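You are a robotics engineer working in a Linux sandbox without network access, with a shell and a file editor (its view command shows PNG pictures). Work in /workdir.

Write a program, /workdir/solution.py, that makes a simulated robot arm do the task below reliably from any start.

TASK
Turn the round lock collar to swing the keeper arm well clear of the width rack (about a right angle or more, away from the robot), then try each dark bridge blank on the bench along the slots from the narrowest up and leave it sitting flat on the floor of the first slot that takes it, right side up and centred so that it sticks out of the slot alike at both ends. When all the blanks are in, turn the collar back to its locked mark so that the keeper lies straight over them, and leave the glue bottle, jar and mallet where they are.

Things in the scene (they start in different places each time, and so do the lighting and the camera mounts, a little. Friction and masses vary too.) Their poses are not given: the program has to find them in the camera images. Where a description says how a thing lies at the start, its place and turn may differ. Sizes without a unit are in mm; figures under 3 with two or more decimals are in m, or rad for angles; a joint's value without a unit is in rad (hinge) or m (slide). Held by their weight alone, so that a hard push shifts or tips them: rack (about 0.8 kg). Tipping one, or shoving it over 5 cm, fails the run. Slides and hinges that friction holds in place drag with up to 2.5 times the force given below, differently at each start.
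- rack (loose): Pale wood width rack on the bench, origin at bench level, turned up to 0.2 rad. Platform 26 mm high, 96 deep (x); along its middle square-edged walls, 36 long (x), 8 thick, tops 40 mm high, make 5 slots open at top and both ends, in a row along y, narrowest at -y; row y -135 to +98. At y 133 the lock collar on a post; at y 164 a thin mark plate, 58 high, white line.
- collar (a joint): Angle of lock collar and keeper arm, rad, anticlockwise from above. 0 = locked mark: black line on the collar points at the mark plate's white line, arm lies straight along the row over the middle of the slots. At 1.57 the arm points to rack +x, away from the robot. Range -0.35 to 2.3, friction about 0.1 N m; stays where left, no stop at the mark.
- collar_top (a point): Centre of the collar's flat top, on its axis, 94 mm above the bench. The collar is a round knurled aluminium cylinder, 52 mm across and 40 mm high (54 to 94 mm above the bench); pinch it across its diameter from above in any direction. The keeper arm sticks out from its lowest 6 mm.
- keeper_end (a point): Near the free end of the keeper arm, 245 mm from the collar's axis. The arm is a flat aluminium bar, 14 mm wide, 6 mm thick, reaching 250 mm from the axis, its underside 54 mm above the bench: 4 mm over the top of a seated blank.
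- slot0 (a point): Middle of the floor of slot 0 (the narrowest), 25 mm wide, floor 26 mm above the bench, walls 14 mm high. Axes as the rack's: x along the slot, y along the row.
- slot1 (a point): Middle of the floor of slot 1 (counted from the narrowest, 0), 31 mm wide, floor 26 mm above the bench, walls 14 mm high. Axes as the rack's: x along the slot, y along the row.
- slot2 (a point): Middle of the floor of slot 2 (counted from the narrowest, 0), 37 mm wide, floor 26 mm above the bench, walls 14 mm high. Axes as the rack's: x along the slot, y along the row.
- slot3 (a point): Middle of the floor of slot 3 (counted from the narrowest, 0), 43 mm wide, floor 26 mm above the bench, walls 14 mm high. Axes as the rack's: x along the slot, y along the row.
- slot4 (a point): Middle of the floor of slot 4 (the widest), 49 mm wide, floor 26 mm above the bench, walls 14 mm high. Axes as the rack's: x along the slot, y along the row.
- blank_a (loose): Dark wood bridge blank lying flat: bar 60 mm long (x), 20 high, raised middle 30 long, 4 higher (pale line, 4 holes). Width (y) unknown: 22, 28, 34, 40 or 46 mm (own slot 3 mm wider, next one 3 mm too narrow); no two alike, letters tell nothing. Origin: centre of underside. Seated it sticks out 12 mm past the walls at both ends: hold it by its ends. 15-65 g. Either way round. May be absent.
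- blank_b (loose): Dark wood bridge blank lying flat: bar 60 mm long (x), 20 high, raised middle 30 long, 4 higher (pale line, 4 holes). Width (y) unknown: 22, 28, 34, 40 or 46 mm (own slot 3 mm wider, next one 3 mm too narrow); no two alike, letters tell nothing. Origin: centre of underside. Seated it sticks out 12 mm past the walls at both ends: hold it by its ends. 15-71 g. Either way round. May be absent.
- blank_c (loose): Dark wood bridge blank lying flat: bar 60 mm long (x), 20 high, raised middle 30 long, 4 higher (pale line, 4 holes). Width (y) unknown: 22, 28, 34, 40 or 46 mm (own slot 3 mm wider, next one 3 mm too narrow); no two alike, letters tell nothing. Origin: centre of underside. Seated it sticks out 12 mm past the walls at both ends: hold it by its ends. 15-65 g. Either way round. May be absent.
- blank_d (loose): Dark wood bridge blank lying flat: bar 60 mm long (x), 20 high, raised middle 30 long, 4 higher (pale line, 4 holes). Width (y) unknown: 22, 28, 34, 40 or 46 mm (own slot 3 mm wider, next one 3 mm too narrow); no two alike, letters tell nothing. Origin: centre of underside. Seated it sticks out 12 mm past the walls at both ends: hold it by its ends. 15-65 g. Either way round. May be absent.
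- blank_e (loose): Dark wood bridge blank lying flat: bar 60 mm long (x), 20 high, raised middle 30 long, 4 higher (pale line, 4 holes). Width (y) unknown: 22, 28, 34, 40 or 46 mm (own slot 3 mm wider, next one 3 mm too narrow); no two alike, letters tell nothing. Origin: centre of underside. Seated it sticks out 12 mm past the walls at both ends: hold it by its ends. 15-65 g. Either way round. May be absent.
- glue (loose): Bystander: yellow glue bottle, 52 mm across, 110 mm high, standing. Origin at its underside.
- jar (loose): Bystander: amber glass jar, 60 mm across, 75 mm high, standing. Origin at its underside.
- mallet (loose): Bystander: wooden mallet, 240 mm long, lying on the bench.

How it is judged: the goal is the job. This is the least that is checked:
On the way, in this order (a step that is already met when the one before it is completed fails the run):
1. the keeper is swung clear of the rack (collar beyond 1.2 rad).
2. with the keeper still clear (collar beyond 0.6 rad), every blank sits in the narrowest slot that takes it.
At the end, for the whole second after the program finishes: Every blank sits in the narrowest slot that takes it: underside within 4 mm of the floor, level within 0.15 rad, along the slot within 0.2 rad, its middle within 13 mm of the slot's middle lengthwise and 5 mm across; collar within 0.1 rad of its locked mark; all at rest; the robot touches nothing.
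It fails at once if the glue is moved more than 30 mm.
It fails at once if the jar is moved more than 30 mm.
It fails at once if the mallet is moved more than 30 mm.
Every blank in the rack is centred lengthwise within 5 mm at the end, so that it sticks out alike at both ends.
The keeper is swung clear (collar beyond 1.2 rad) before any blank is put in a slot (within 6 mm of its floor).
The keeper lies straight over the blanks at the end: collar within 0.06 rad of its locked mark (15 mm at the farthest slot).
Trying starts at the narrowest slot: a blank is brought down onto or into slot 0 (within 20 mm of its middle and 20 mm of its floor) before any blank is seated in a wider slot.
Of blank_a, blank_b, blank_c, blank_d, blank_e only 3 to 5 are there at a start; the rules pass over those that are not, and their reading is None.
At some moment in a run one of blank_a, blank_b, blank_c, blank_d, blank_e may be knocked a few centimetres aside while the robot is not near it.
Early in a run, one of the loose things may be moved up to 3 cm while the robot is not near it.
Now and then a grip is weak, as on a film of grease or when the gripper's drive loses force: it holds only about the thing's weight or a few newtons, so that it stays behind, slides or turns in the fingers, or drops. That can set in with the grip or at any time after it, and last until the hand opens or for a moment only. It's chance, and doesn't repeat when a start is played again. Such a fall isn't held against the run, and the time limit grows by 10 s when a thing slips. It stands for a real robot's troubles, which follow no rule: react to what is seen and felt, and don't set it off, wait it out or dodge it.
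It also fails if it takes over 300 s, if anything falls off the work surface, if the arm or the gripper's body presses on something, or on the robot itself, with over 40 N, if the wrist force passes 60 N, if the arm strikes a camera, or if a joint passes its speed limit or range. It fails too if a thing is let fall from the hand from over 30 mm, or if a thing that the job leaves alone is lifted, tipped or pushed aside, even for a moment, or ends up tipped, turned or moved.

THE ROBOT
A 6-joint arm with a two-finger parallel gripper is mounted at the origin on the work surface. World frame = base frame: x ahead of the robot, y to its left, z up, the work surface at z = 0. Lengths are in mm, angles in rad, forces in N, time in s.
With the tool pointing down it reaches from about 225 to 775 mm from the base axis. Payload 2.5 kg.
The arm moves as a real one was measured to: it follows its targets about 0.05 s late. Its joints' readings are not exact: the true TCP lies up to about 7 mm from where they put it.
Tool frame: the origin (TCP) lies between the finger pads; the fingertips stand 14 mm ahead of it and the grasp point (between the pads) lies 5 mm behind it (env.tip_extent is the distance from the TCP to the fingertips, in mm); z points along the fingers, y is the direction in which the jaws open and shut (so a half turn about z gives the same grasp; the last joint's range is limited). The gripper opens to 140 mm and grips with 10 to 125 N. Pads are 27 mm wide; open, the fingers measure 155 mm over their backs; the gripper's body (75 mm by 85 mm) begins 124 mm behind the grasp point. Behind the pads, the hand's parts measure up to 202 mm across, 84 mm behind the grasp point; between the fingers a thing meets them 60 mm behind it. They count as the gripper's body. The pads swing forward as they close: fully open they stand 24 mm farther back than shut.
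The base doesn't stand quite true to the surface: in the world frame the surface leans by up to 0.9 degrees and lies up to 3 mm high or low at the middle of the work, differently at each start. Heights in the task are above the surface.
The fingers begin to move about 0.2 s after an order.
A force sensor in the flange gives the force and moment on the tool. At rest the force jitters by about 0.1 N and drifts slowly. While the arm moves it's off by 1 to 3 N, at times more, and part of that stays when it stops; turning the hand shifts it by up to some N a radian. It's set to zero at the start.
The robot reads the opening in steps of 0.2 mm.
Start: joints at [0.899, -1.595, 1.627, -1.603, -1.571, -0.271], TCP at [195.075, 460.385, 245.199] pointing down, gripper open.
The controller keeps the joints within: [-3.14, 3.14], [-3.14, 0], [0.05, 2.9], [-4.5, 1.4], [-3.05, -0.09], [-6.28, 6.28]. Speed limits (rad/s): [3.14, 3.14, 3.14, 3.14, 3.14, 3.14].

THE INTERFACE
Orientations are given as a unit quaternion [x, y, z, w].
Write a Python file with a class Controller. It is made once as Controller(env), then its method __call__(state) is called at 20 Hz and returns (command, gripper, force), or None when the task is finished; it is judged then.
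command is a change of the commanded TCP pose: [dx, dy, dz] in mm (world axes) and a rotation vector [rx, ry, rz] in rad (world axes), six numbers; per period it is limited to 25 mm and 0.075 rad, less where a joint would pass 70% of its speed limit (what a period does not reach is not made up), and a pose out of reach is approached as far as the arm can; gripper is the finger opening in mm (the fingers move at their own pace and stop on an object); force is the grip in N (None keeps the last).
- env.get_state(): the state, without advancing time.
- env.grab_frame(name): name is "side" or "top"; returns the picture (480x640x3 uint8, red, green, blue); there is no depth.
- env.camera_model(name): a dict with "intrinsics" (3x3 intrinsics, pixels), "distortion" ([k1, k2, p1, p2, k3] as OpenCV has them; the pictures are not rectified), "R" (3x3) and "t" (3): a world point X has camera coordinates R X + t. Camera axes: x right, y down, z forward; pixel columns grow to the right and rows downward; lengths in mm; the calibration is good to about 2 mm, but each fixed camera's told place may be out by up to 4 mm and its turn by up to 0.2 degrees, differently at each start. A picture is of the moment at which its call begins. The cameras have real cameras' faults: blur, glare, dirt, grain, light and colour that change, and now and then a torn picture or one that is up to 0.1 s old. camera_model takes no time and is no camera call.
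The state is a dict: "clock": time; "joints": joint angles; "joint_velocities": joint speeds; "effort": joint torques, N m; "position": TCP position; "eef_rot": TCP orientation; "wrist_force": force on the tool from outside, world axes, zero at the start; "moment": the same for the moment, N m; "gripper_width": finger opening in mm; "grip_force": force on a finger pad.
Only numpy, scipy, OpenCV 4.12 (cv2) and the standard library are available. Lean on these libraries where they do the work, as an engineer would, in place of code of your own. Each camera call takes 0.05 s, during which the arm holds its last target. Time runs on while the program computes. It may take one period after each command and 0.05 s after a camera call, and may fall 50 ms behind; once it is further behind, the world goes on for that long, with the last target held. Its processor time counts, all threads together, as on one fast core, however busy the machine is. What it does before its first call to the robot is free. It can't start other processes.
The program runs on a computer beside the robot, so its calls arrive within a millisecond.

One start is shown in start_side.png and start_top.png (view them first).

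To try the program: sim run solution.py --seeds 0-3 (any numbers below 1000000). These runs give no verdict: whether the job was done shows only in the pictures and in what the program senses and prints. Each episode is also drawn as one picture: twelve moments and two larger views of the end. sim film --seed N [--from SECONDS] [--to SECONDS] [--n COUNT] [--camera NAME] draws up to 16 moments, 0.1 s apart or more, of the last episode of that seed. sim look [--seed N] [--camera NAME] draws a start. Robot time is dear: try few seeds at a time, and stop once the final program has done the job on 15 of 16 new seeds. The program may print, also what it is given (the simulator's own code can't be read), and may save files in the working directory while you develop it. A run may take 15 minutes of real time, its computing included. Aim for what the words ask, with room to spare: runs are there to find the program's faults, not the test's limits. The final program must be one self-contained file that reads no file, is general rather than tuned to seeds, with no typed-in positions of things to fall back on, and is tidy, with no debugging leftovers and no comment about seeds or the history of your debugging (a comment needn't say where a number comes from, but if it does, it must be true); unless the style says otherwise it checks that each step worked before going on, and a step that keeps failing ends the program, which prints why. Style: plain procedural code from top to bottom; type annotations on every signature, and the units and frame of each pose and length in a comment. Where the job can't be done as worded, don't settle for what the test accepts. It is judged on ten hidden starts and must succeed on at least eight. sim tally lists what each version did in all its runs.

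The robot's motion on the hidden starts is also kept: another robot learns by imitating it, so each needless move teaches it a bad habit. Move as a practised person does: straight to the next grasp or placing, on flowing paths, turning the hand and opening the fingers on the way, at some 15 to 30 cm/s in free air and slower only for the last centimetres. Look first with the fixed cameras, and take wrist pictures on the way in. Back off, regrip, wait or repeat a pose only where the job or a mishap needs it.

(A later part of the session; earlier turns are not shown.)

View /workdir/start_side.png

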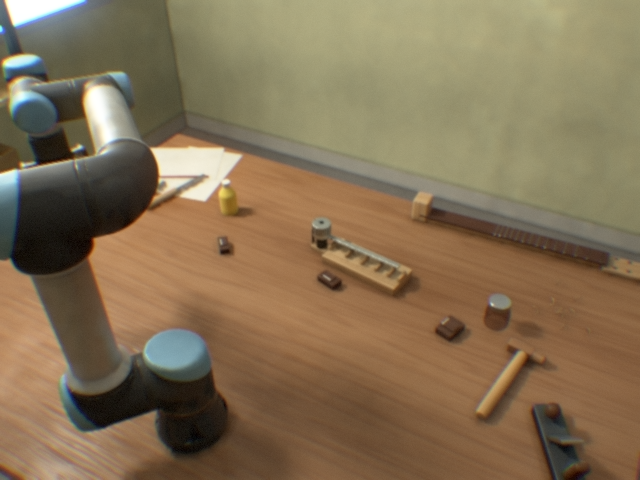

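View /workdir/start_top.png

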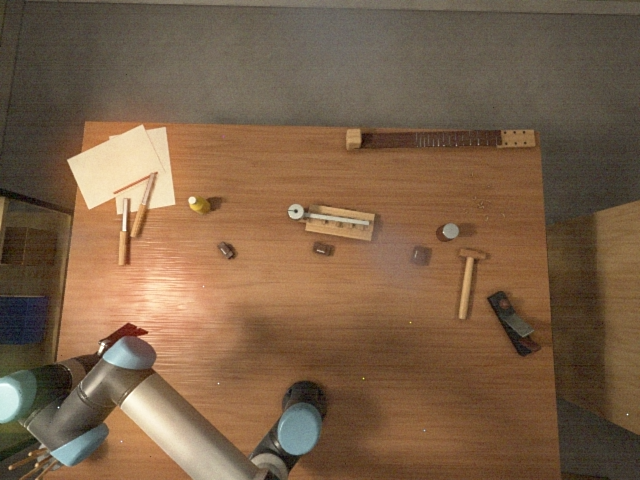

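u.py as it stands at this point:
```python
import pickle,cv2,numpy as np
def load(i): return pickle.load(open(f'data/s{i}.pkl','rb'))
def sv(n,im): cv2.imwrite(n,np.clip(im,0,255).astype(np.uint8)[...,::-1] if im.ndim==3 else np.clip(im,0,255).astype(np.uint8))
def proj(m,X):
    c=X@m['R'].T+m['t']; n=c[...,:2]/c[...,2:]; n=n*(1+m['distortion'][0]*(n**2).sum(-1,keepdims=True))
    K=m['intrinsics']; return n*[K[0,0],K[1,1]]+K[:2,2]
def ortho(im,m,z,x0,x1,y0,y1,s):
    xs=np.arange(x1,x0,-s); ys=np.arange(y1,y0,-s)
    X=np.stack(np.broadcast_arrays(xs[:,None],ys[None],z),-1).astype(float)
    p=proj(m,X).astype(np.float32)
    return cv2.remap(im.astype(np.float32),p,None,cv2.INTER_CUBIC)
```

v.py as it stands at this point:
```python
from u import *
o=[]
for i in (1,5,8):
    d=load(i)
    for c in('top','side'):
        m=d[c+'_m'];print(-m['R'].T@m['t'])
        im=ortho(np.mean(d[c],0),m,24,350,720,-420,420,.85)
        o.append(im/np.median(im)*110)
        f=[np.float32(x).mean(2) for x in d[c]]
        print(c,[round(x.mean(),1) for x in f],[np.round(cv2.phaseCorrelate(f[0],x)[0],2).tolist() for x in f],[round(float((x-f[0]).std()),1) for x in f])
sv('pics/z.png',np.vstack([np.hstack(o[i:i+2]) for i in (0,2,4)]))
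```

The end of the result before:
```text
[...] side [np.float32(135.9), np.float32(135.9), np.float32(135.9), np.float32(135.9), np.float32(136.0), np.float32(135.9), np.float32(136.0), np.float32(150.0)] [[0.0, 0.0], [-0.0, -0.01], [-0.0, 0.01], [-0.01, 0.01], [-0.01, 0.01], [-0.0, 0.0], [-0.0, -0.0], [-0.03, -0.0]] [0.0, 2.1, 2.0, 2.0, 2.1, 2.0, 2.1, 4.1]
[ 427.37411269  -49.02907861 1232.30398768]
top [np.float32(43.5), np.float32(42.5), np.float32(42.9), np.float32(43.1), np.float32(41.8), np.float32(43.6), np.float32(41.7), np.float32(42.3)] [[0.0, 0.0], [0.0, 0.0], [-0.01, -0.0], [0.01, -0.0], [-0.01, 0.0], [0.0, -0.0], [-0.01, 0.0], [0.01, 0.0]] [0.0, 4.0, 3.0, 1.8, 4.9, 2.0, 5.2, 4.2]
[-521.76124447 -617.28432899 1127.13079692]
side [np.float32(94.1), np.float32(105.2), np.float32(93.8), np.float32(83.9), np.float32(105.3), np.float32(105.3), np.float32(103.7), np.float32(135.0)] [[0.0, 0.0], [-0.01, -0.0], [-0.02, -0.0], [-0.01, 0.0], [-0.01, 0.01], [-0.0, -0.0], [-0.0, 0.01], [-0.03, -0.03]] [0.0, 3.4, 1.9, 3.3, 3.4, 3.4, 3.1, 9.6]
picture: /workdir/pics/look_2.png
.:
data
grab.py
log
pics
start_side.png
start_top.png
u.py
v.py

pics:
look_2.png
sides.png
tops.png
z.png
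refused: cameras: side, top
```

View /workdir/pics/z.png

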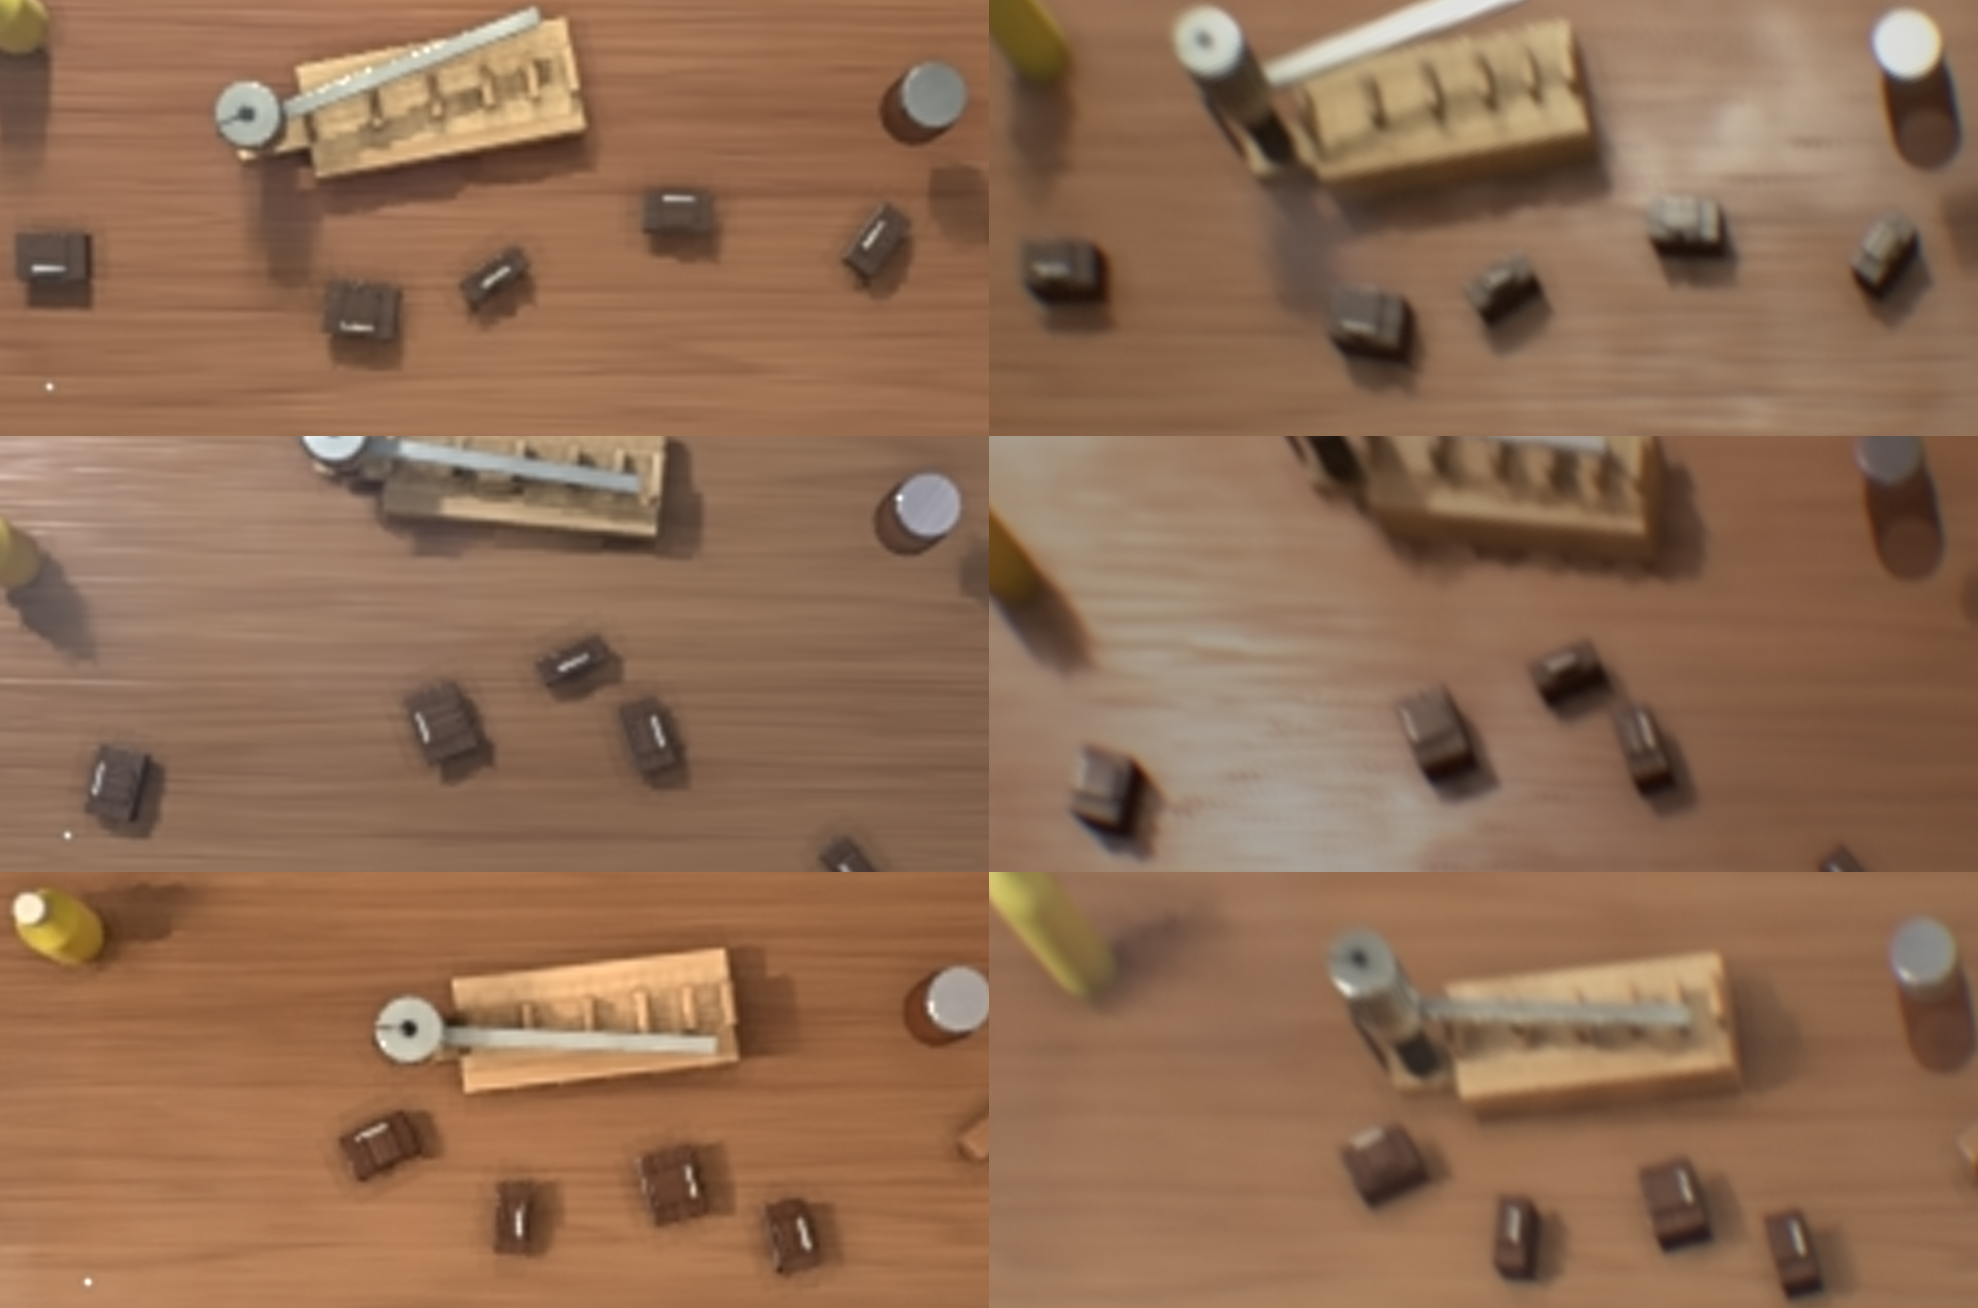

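```bash
cd /workdir; cat > vis.py <<'E'
from __future__ import annotations
from dataclasses import dataclass, field
from typing import Any, Callable, Generator
import cv2
import numpy as np
from scipy.special import expit
cv2.setNumThreads(1)
Array = np.ndarray
Layers = list

@dataclass
class Camera:
    name: str
    K: Array
    distortion: Array
    R: Array
    t: Array
    centre: Array
    blur: float

def make_camera(name, m):
    R,t=np.array(m['R']),np.array(m['t'])
    return Camera(name,np.array(m['intrinsics']),np.array(m['distortion']),R,t,-R.T@t,{'top':.3,'side':.7}[name])

def project(cam, points):
    c = points @ cam.R.T + cam.t
    n = c[..., :2] / c[..., 2:]
    r2 = (n * n).sum(-1, keepdims=True)
    return n * (1 + r2*(cam.distortion[0] + cam.distortion[1]*r2)) * cam.K.diagonal()[:2] + cam.K[:2, 2]

def merge(frames):
    f=[x.astype(np.float32) for x in frames]
    f=[x*(100/x[::4,::4].mean()) for x in f]
    return np.median(f,0) if len(f)>1 else f[0]

def place(points, x, y, z, yaw):
    c,s=np.cos(yaw),np.sin(yaw)
    return points@np.array([[c,s,0],[-s,c,0],[0,0,1.]])+(x,y,z)

def box(x0,x1,y0,y1,z0,z1):
    return np.array([(x,y,z) for z in {z0,z1} for y in {y0,y1} for x in {x0,x1}],float)
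RING=np.array([(np.cos(a),np.sin(a),0) for a in np.arange(16)*np.pi/8])*1.013
def drum(y,r,z0,z1):
    return np.vstack([RING*r+(0,y,z) for z in {z0,z1}])
def shadow(points,z,sx,sy):
    h=points[:,2:]-z
    return points+h*(sx,sy,-1)

def coverage(outline,pixels,blur):
    hull=outline[cv2.convexHull(outline.astype(np.float32),returnPoints=False)[:,0]]
    edge=np.concatenate([hull[1:],hull[:1]])-hull
    normal=edge[:,::-1]*(-1,1)/(np.hypot(edge[:,0],edge[:,1])[:,None]*2*blur+1e-9)
    lines=np.column_stack([normal,-(normal*hull).sum(1)]).astype(np.float32)
    return .5+.5*np.tanh((lines@pixels).min(0))

def paint(cam,layers,pixels,backdrop):
    n=1+max(k for _,k in layers)
    shares=np.zeros((n+len(backdrop),pixels.shape[1]),np.float32)
    free=np.ones(pixels.shape[1],np.float32)
    for pts,k in reversed(layers):
        c=coverage(project(cam,pts),pixels,cam.blur)*free
        shares[k]+=c; free-=c
    shares[n:]=backdrop*free
    return shares

def window(cam,points,margin):
    mask=np.zeros((480,640),np.uint8)
    hull=cv2.convexHull(np.round(project(cam,points)).astype(np.int32))
    cv2.fillConvexPoly(mask,hull,1); cv2.polylines(mask,[hull],True,1,2*margin)
    return mask

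@dataclass
class Fit:
    p:Array; colours:Array; cost:float; explained:float; model:Array; mask:Array

def fit(cam,image,model,p0,steps,sigma,mask,rounds,ties=None):
    """steps: finite-difference step per param, 0 holds it."""
    v,u=np.nonzero(mask)
    pixels=np.array([u,v,np.ones_like(u)],np.float32)
    backdrop=np.array([pixels[2],(u-u.mean())/20,(v-v.mean())/20],np.float32)
    seen=image[v,u]
    p=np.array(p0,float); free=np.nonzero(steps)[0]; steps=np.array(steps,float); sigma=np.array(sigma,float)
    weight=np.ones(len(u),np.float32)
    for it in range(rounds+1):
        A=paint(cam,model(p),pixels,backdrop)
        T=np.eye(len(A))*1e-3
        if ties is not None:
            for a,b,r,w in ties:
                row=np.zeros(len(A));row[a]=1;row[b]=-r;T+=w*np.outer(row,row)
        solve=np.linalg.solve((A*weight)@A.T+T,A*weight).astype(np.float32)
        colours=solve@seen
        res=seen-A.T@colours
        e2=(res**2).sum(1); noise=np.median(e2)+1
        if it==rounds: break
        weight=1/(1+e2/(9*noise))
        J=[]
        for k in free:
            q=p.copy();q[k]+=steps[k]
            d=(paint(cam,model(q),pixels,backdrop)-A).T@colours/steps[k]
            J.append(((d-A.T@(solve@d))*np.sqrt(weight)[:,None]).ravel())
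        J=np.array(J); pr=3*noise/sigma[free]**2
        dp=np.linalg.solve(J@J.T+np.diag(pr),J@(res*np.sqrt(weight)[:,None]).ravel()+pr*(np.array(p0)-p)[free])
        p[free]+=np.clip(1.2*dp,-20*steps[free],20*steps[free])
    return Fit(p,colours,e2.mean(),1-e2.mean()/seen.var(0).sum(),A.T@colours,mask)

def plan_view(cam,image,z,step,area):
    x0,x1,y0,y1=area
    xs,ys=np.arange(x0,x1,step),np.arange(y0,y1,step)
    g=np.stack(np.broadcast_arrays(xs[None],ys[:,None],z),-1).astype(np.float32)
    return cv2.remap(image,project(cam,g).astype(np.float32),None,cv2.INTER_LINEAR,borderMode=cv2.BORDER_REPLICATE)

def blank_layers(cam,p):
    x,y,z,yaw,w,line,sx,sy=p[:8]
    h=w/2
    at=lambda pts: place(pts,x,y,z,yaw)
    body=at(box(-30,30,-h,h,0,20))
    eye=place(cam.centre-(x,y,z),0,0,0,-yaw)
    ex=np.copysign(30,eye[0])
    return [(shadow(body,z,sx,sy),0),(body,1),(at(box(ex,ex,-h,h,0,20)),2),(at(box(-30,30,-h,h,20,20)),3),
            (at(box(-15,15,-h,h,20,24)),1),(at(box(-15,15,-h,h,24,24)),3),(at(box(-13,13,line-2,line+2,24,24)),4)]
E
cat > v.py <<'E'
from u import load,sv
from vis import *
import time
AREA=(250,800,-520,520)
def cands(cam,im):
    v=plan_view(cam,im,22,2.5,AREA)
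    g=v[...,0]
    bg=cv2.medianBlur(np.clip(g,0,255).astype(np.uint8),61).astype(np.float32)
    dark=1-cv2.GaussianBlur(cv2.morphologyEx(g,cv2.MORPH_OPEN,np.ones((5,5))),(0,0),3)/bg
    b=v[...,2]
    ridge=cv2.morphologyEx(cv2.GaussianBlur(b,(0,0),.7),cv2.MORPH_TOPHAT,np.ones((5,5)))/bg
    return dark,ridge
o=[]
for i in range(12):
    d=load(i);cam=make_camera('top',d['top_m']);im=merge(d['top'][:3])
    t=time.time();dk,r=cands(cam,im);print(time.time()-t)
    o.append(np.dstack([dk*400,r*600,r*600]).transpose(1,0,2)[::-1,::-1])
sv('pics/z.png',np.vstack([np.hstack(o[i:i+3]) for i in range(0,12,3)]))
E
python3 v.py
```

View /workdir/pics/z.png

```text
0.01823282241821289
0.01749420166015625
0.025128602981567383
0.0246124267578125
0.01935744285583496
0.024172544479370117
0.024131059646606445
0.024303674697875977
0.024767637252807617
0.02489757537841797
0.027117252349853516
0.02427077293395996
```

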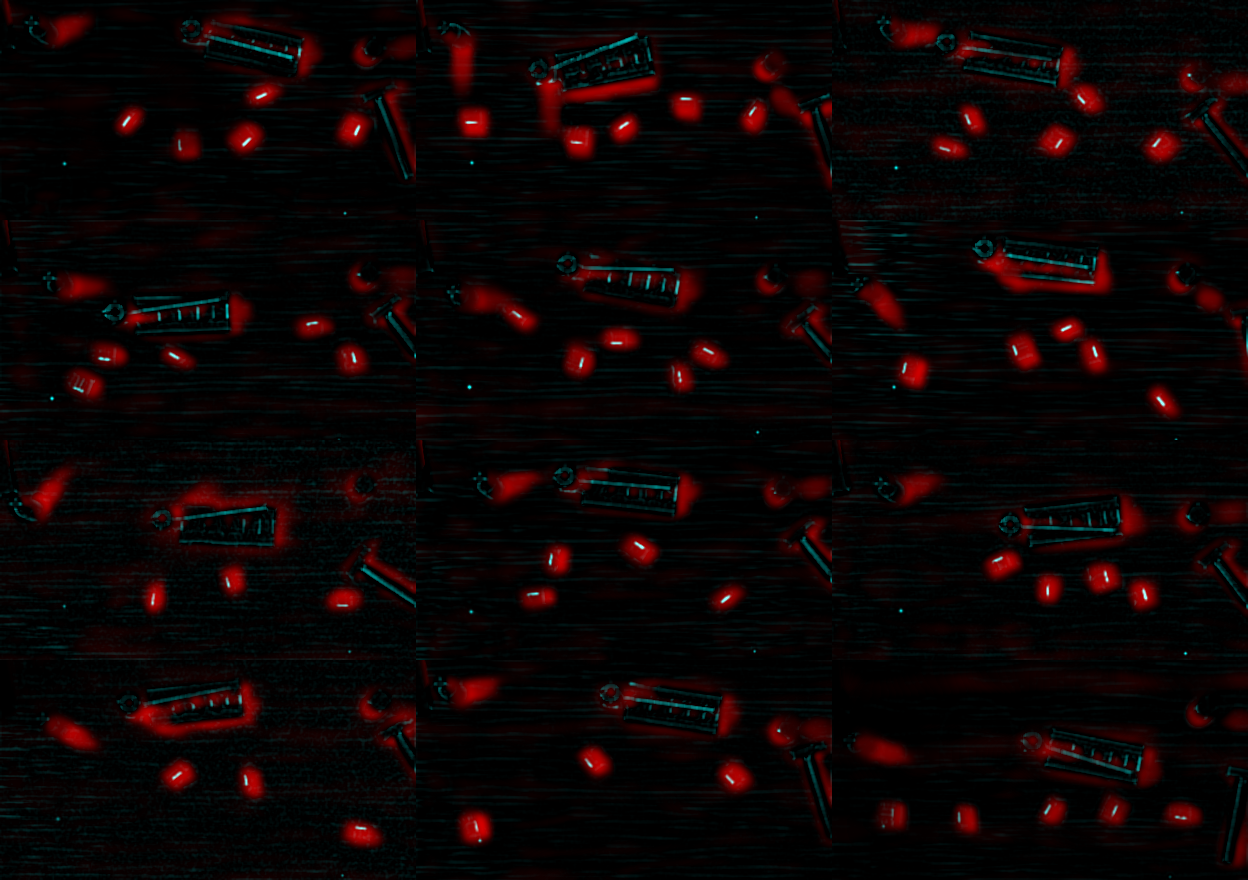

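```bash
cd /workdir; cat >> vis.py <<'E'

AREA=(250,830,-540,540)
WALLS=[-135,-102,-63,-18,33,90]
def rack_layers(cam,p):
    x,y,z,yaw,keeper,sx,sy,y0,y1,hx,by,bx,bz=p
    at=lambda pts: place(pts,x,y,z,yaw)
    body=at(box(-hx,hx,y0,y1,0,26))
    L=[(shadow(body,z,sx,sy),0),(shadow(at(drum(133,24,20,94)),z,sx,sy),0),(at(box(-bx,bx,98,by,0,bz)),10),(body,1),(at(box(-hx,-hx,y0,y1,0,26)),2),(at(box(-hx,hx,y0,y1,26,26)),3)]
    for w in WALLS[::-1]:
        L+=[(at(box(-18,18,w,w+8,26,40)),4),(at(box(-18,18,w,w+8,40,40)),5)]
    L+=[(at(drum(133,15,bz,54)),6),(at(drum(133,26,54,94)),7),(at(place(box(-7,7,-250,-26,54,60),0,133,0,keeper)),8),(at(drum(133,26,94,94)),9),(at(drum(133,6,94,94)),11)]
    return L

def stencil(outlines,half,step):
    n=int(half/step)
    t=np.zeros((2*n+1,2*n+1),np.float32)
    for pts,val in outlines:
        cv2.fillConvexPoly(t,cv2.convexHull(np.round((pts[:,:2]/step+n)*16).astype(np.int32)),val,shift=4)
    return t

def spot_rack(cam,im):
    step=4
    v=plan_view(cam,im,26,step,(200,1000,-540,540))
    g=np.log(v[...,1]+5)
    g=np.clip(g-cv2.GaussianBlur(g,(0,0),20),-.15,.4)
    best=(-1,)
    for yaw in np.arange(-.3,.31,.05):
        t=stencil([(place(box(-48,48,-135,98,0,0),0,0,0,yaw),1),(place(drum(143,26,0,0),10,0,0,yaw),1)],190,step)[:,22:-22]
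        _,s,_,(i,j)=cv2.minMaxLoc(cv2.matchTemplate(g,t,cv2.TM_CCOEFF_NORMED))
        if s>best[0]: best=(s,200+step*(i+t.shape[1]//2),-540+step*(j+t.shape[0]//2),yaw)
    return best

def sample(cam,im,pts):
    return cv2.remap(im,project(cam,pts).astype(np.float32),None,cv2.INTER_LINEAR,borderMode=cv2.BORDER_REPLICATE)

def spot_keeper(cam,im,x,y,z,yaw):
    angles=np.arange(-.5,2.45,.015)
    ray=np.array([(0,-r,60.) for r in range(60,245,6)])
    c=sample(cam,im,np.array([place(place(ray,0,133,0,a),x,y,z,yaw) for a in angles]))
    grey=np.log((c[...,2]+5)/(c[...,0]+5))
    s=np.median(grey[6:-6]-np.maximum(grey[:-12],grey[12:]),1)
    return angles[6+s.argmax()],s.max()
E
cat > v.py <<'E'
from u import load,sv
from vis import *
import time
np.set_printoptions(precision=2,suppress=True,linewidth=200)
def show(f,im,size=(130,75)):
    m=im.copy();m[f.mask>0]=f.model
    v,u=np.nonzero(f.mask);c=(float(int(u.mean()))+.5*(size[0]%2==0),float(int(v.mean()))+.5*(size[1]%2==0))
    return np.hstack([cv2.resize(cv2.getRectSubPix(x,size,c),None,fx=3.5,fy=3.5,interpolation=cv2.INTER_CUBIC) for x in(im,m)])
o=[]
for i in range(12):
    d=load(i);cam=make_camera('top',d['top_m']);im=merge(d['top'][:3])
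    t=time.time();s,x,y,yaw=spot_rack(cam,im);k,ks=spot_keeper(cam,im,x,y,0,yaw);t1=time.time()
    p=[x,y,0,yaw,k,0,0,-135,98,48,168,30,10]
    sig=[10,10,5,.2,.2,1,1,10,10,10,10,10,10]
    mask=window(cam,np.vstack([l for l,_ in rack_layers(cam,p)]),5)
    f=fit(cam,im,lambda p:rack_layers(cam,p),p,[.2,.2,0,.002,.002,.02,.02,.2,.2,.2,.2,.2,0],sig,mask,10)
    c2=make_camera('side',d['side_m']);im2=merge(d['side'][:3])
    mask=window(c2,np.vstack([l for l,_ in rack_layers(c2,f.p)]),5)
    g=fit(c2,im2,lambda p:rack_layers(c2,p),f.p,[.2,.2,0,.002,.002,.02,.02,.2,.2,.2,.2,.2,.2],sig,mask,10)
    print(i,np.array([s,x,y,yaw,k,ks,t1-t,time.time()-t1]));print('   ',f.p,f.explained);print('   ',g.p,g.explained)
    o.append(np.hstack([show(f,im),show(g,im2)]))
sv('pics/z.png',np.vstack(o[:6])*1.1)
E
export OMP_NUM_THREADS=1 OPENBLAS_NUM_THREADS=1; python3 v.py
```

View /workdir/pics/z.png

```text
0 [   0.64  680.   -100.     -0.2    -0.03    0.39    0.08    1.97]
    [ 682.62  -98.37    0.     -0.2    -0.06    0.29    0.07 -133.09   97.86   47.52  177.21   21.97   10.  ] 0.66753197
    [ 672.93 -103.45    0.     -0.18   -0.06    0.54    0.31 -122.59   97.19   43.72  172.8    32.97   17.46] 0.6916548
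1 [  0.77 636.    68.     0.15   0.16   0.34   0.05   1.84]
    [ 634.58   63.58    0.      0.17    0.19   -0.73   -0.09 -136.12   98.94   49.85  162.66   17.04   10.  ] 0.8160854
    [ 631.73   51.16    0.      0.18    0.2    -1.06   -0.15 -134.75   95.36   50.6   161.34   -2.8    10.  ] 0.9144152
2 [  0.72 656.    84.    -0.2    0.03   0.36   0.06   1.7 ]
    [ 655.     83.06    0.     -0.16    0.03    0.12    0.03 -135.32   95.86   45.79  156.22   33.85   10.  ] 0.63221395
    [ 656.41   85.72    0.     -0.17    0.02    0.53    0.32 -134.26  106.18   50.54  137.34   35.63   20.55] 0.7002325
3 [  0.68 564.    84.     0.05   0.1    0.38   0.06   1.89]
    [ 562.53   81.14    0.      0.03    0.11    0.32    0.37 -132.85   95.43   47.08  154.25   19.73   10.  ] 0.6187098
    [ 558.64   76.64    0.      0.04    0.11    0.52    0.51 -136.     89.26   51.57  163.8    28.64   10.15] 0.7130139
4 [   0.51  820.   -352.     -0.      0.03    0.02    0.04    1.83]
    [ 820.   -352.39    0.      0.      0.04   -0.78    0.36 -134.16  117.71   48.72  193.19   54.72   10.  ] 0.85847527
    [ 826.1  -353.19    0.     -0.04    0.09   -1.96    0.72 -156.9   120.95   28.49  222.8    36.27  -14.6 ] 0.88673514
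5 [  0.55 700.    -8.    -0.1   -0.08   0.33   0.04   1.55]
    [ 696.91   -7.31    0.     -0.09   -0.06    0.06   -0.06 -134.9    91.94   44.37  150.26   29.71   10.  ] 0.68846494
    [ 696.04   -5.94    0.     -0.1    -0.01   -0.45   -0.78 -134.16   94.02   49.72  159.09   19.61    9.26] 0.87567246
6 [  0.8  584.   -32.    -0.05   0.19   0.4    0.05   1.68]
    [ 586.41  -31.84    0.     -0.05    0.17    0.18    0.14 -134.07   94.91   44.89  157.6    27.42   10.  ] 0.7575985
    [ 588.71  -33.31    0.     -0.05    0.21    0.41    0.54 -132.01  109.16   51.16  160.27   10.87   20.28] 0.7367952
7 [  0.69 676.     4.    -0.15   0.03   0.39   0.06   1.67]
    [ 674.07   -0.37    0.     -0.11    0.03    0.35    0.55 -136.     99.83   49.86  161.94   31.75   10.  ] 0.6145326
    [ 674.66   -0.11    0.     -0.12    0.03    0.71    0.67 -132.73  109.15   51.62  156.57   34.12   20.92] 0.6681348
8 [  0.76 592.   -68.     0.1   -0.14   0.41   0.06   1.45]
    [ 591.6   -66.46    0.      0.11   -0.14    0.33   -0.11 -133.61   95.84   47.49  173.58   20.63   10.  ] 0.6977681
    [ 586.38  -72.42    0.      0.12   -0.14    0.27   -0.47 -134.13   97.68   49.81  176.08   12.46   12.93] 0.6679909
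9 [  0.53 692.    52.     0.1    0.06   0.24   0.04   1.67]
    [ 688.42   47.68    0.      0.1     0.1     0.08    0.06 -133.69   91.6    46.27  154.13   25.39   10.  ] 0.67864263
    [ 675.73   51.02    0.      0.14    0.06    0.04    0.01 -128.39   72.82   25.    176.14   50.25   -1.65] 0.8204998
10 [   0.67  680.   -108.     -0.15    0.01    0.43    0.06    1.95]
    [ 681.34 -106.6     0.     -0.15    0.01    0.24    0.04 -132.31   96.72   47.32  173.59   36.28   10.  ] 0.6361655
    [ 676.37 -106.11    0.     -0.14    0.01    0.47    0.04 -133.94  106.19   51.53  178.34   27.85   18.48] 0.64867115
11 [  0.61 664.   232.    -0.     0.07   0.01   0.06   1.97]
    [ 665.71  238.88    0.      0.      0.03    0.26    0.36 -149.57   84.09   47.95  170.28   29.83   10.  ] 0.7614001
    [ 673.1   252.52    0.     -0.04    0.01   -1.22    1.09 -169.18   45.53   31.66  198.98   55.99   13.6 ] 0.5324404
```

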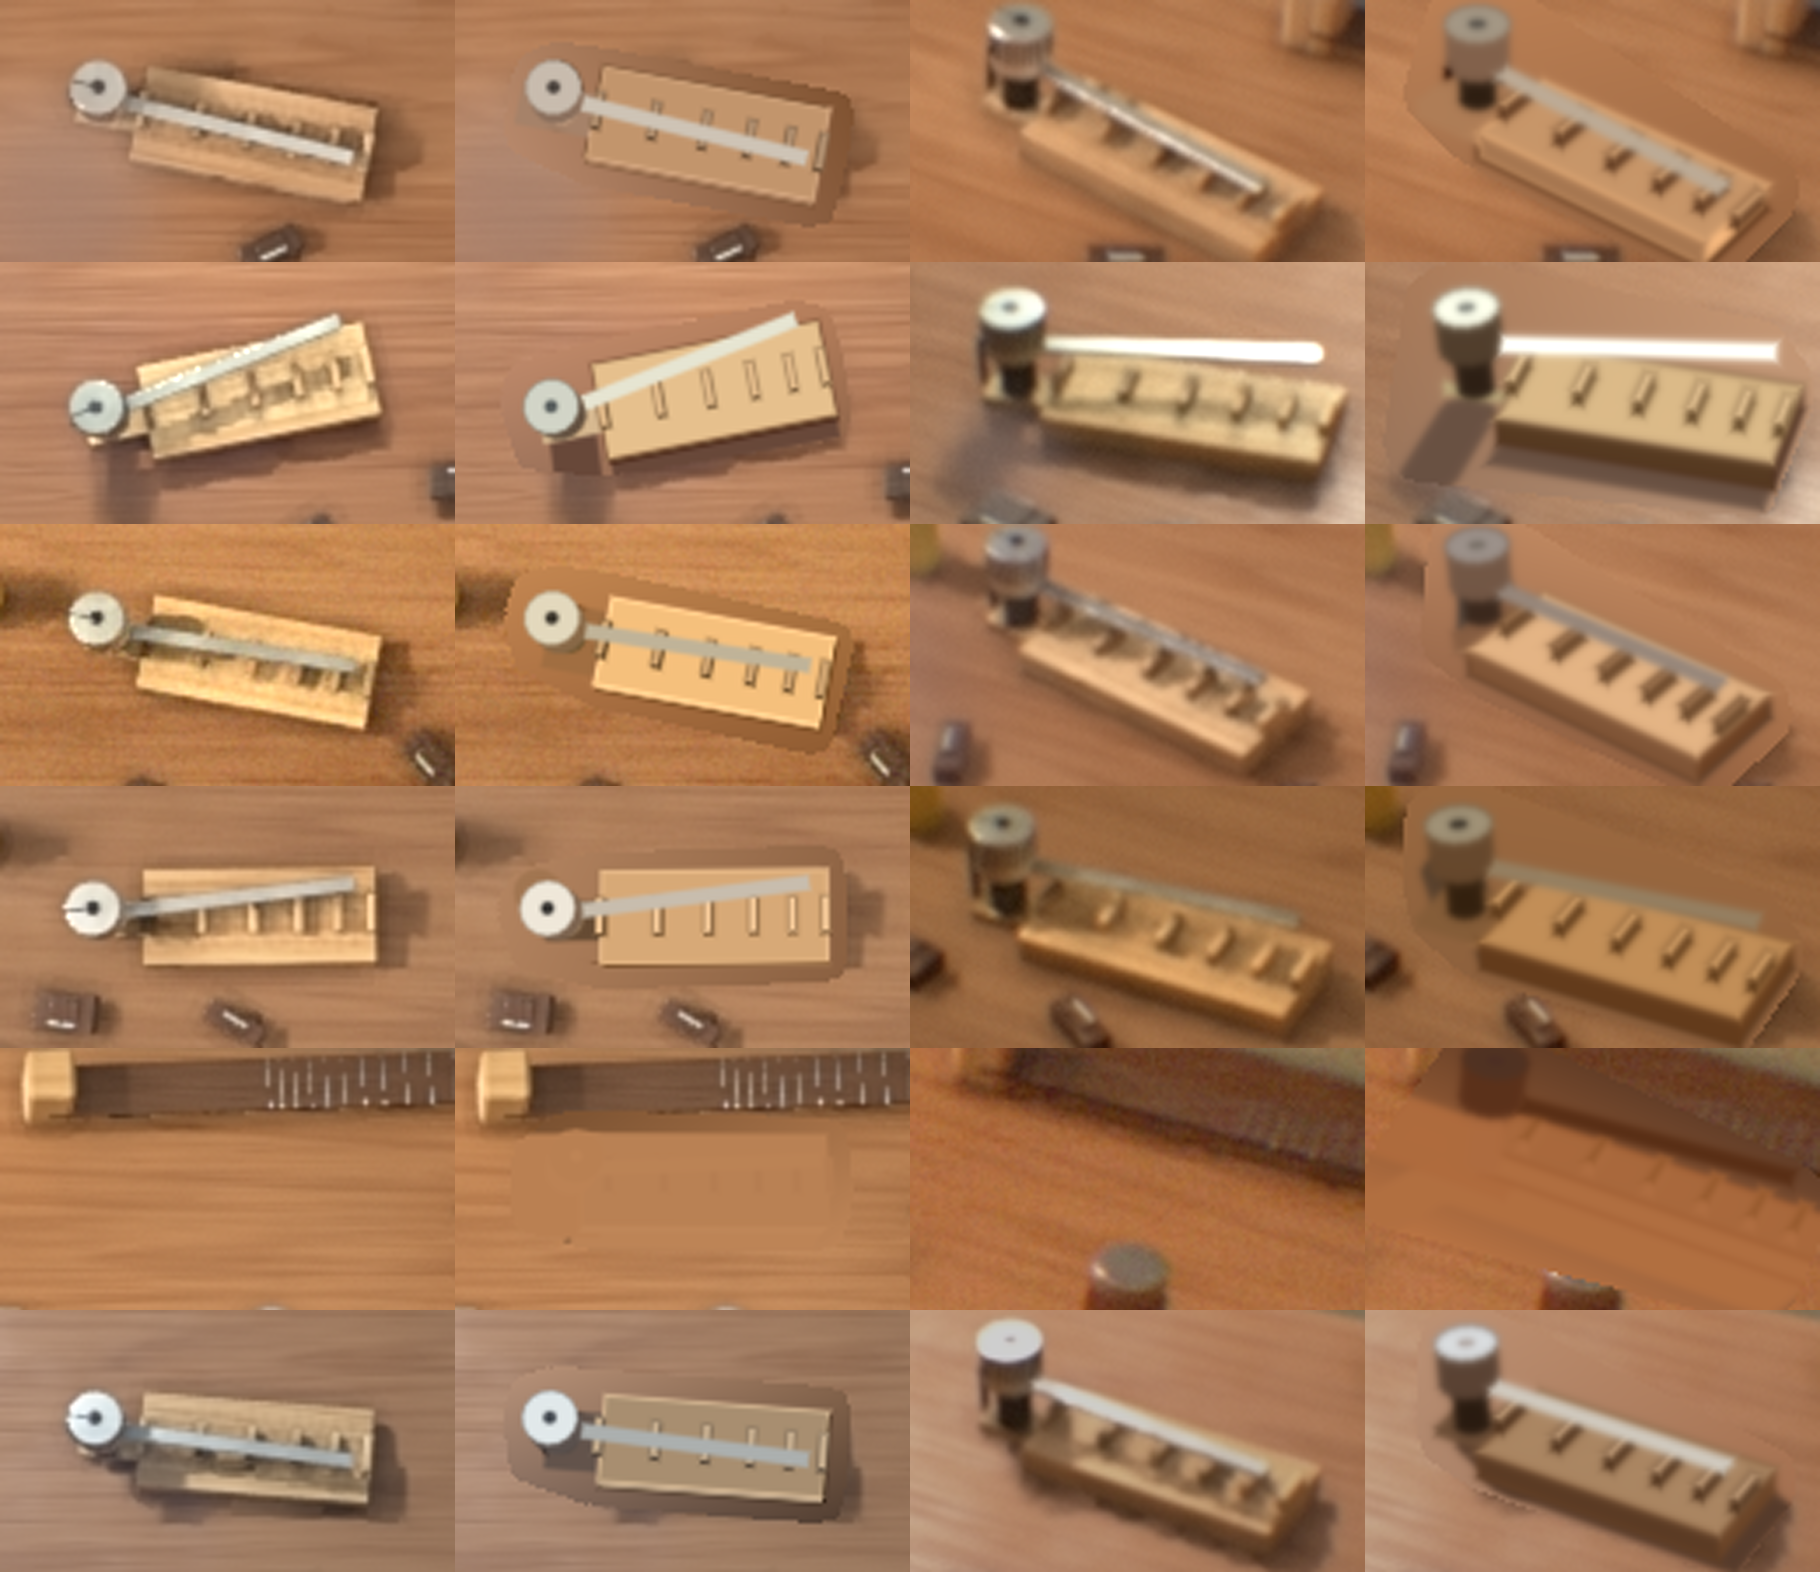

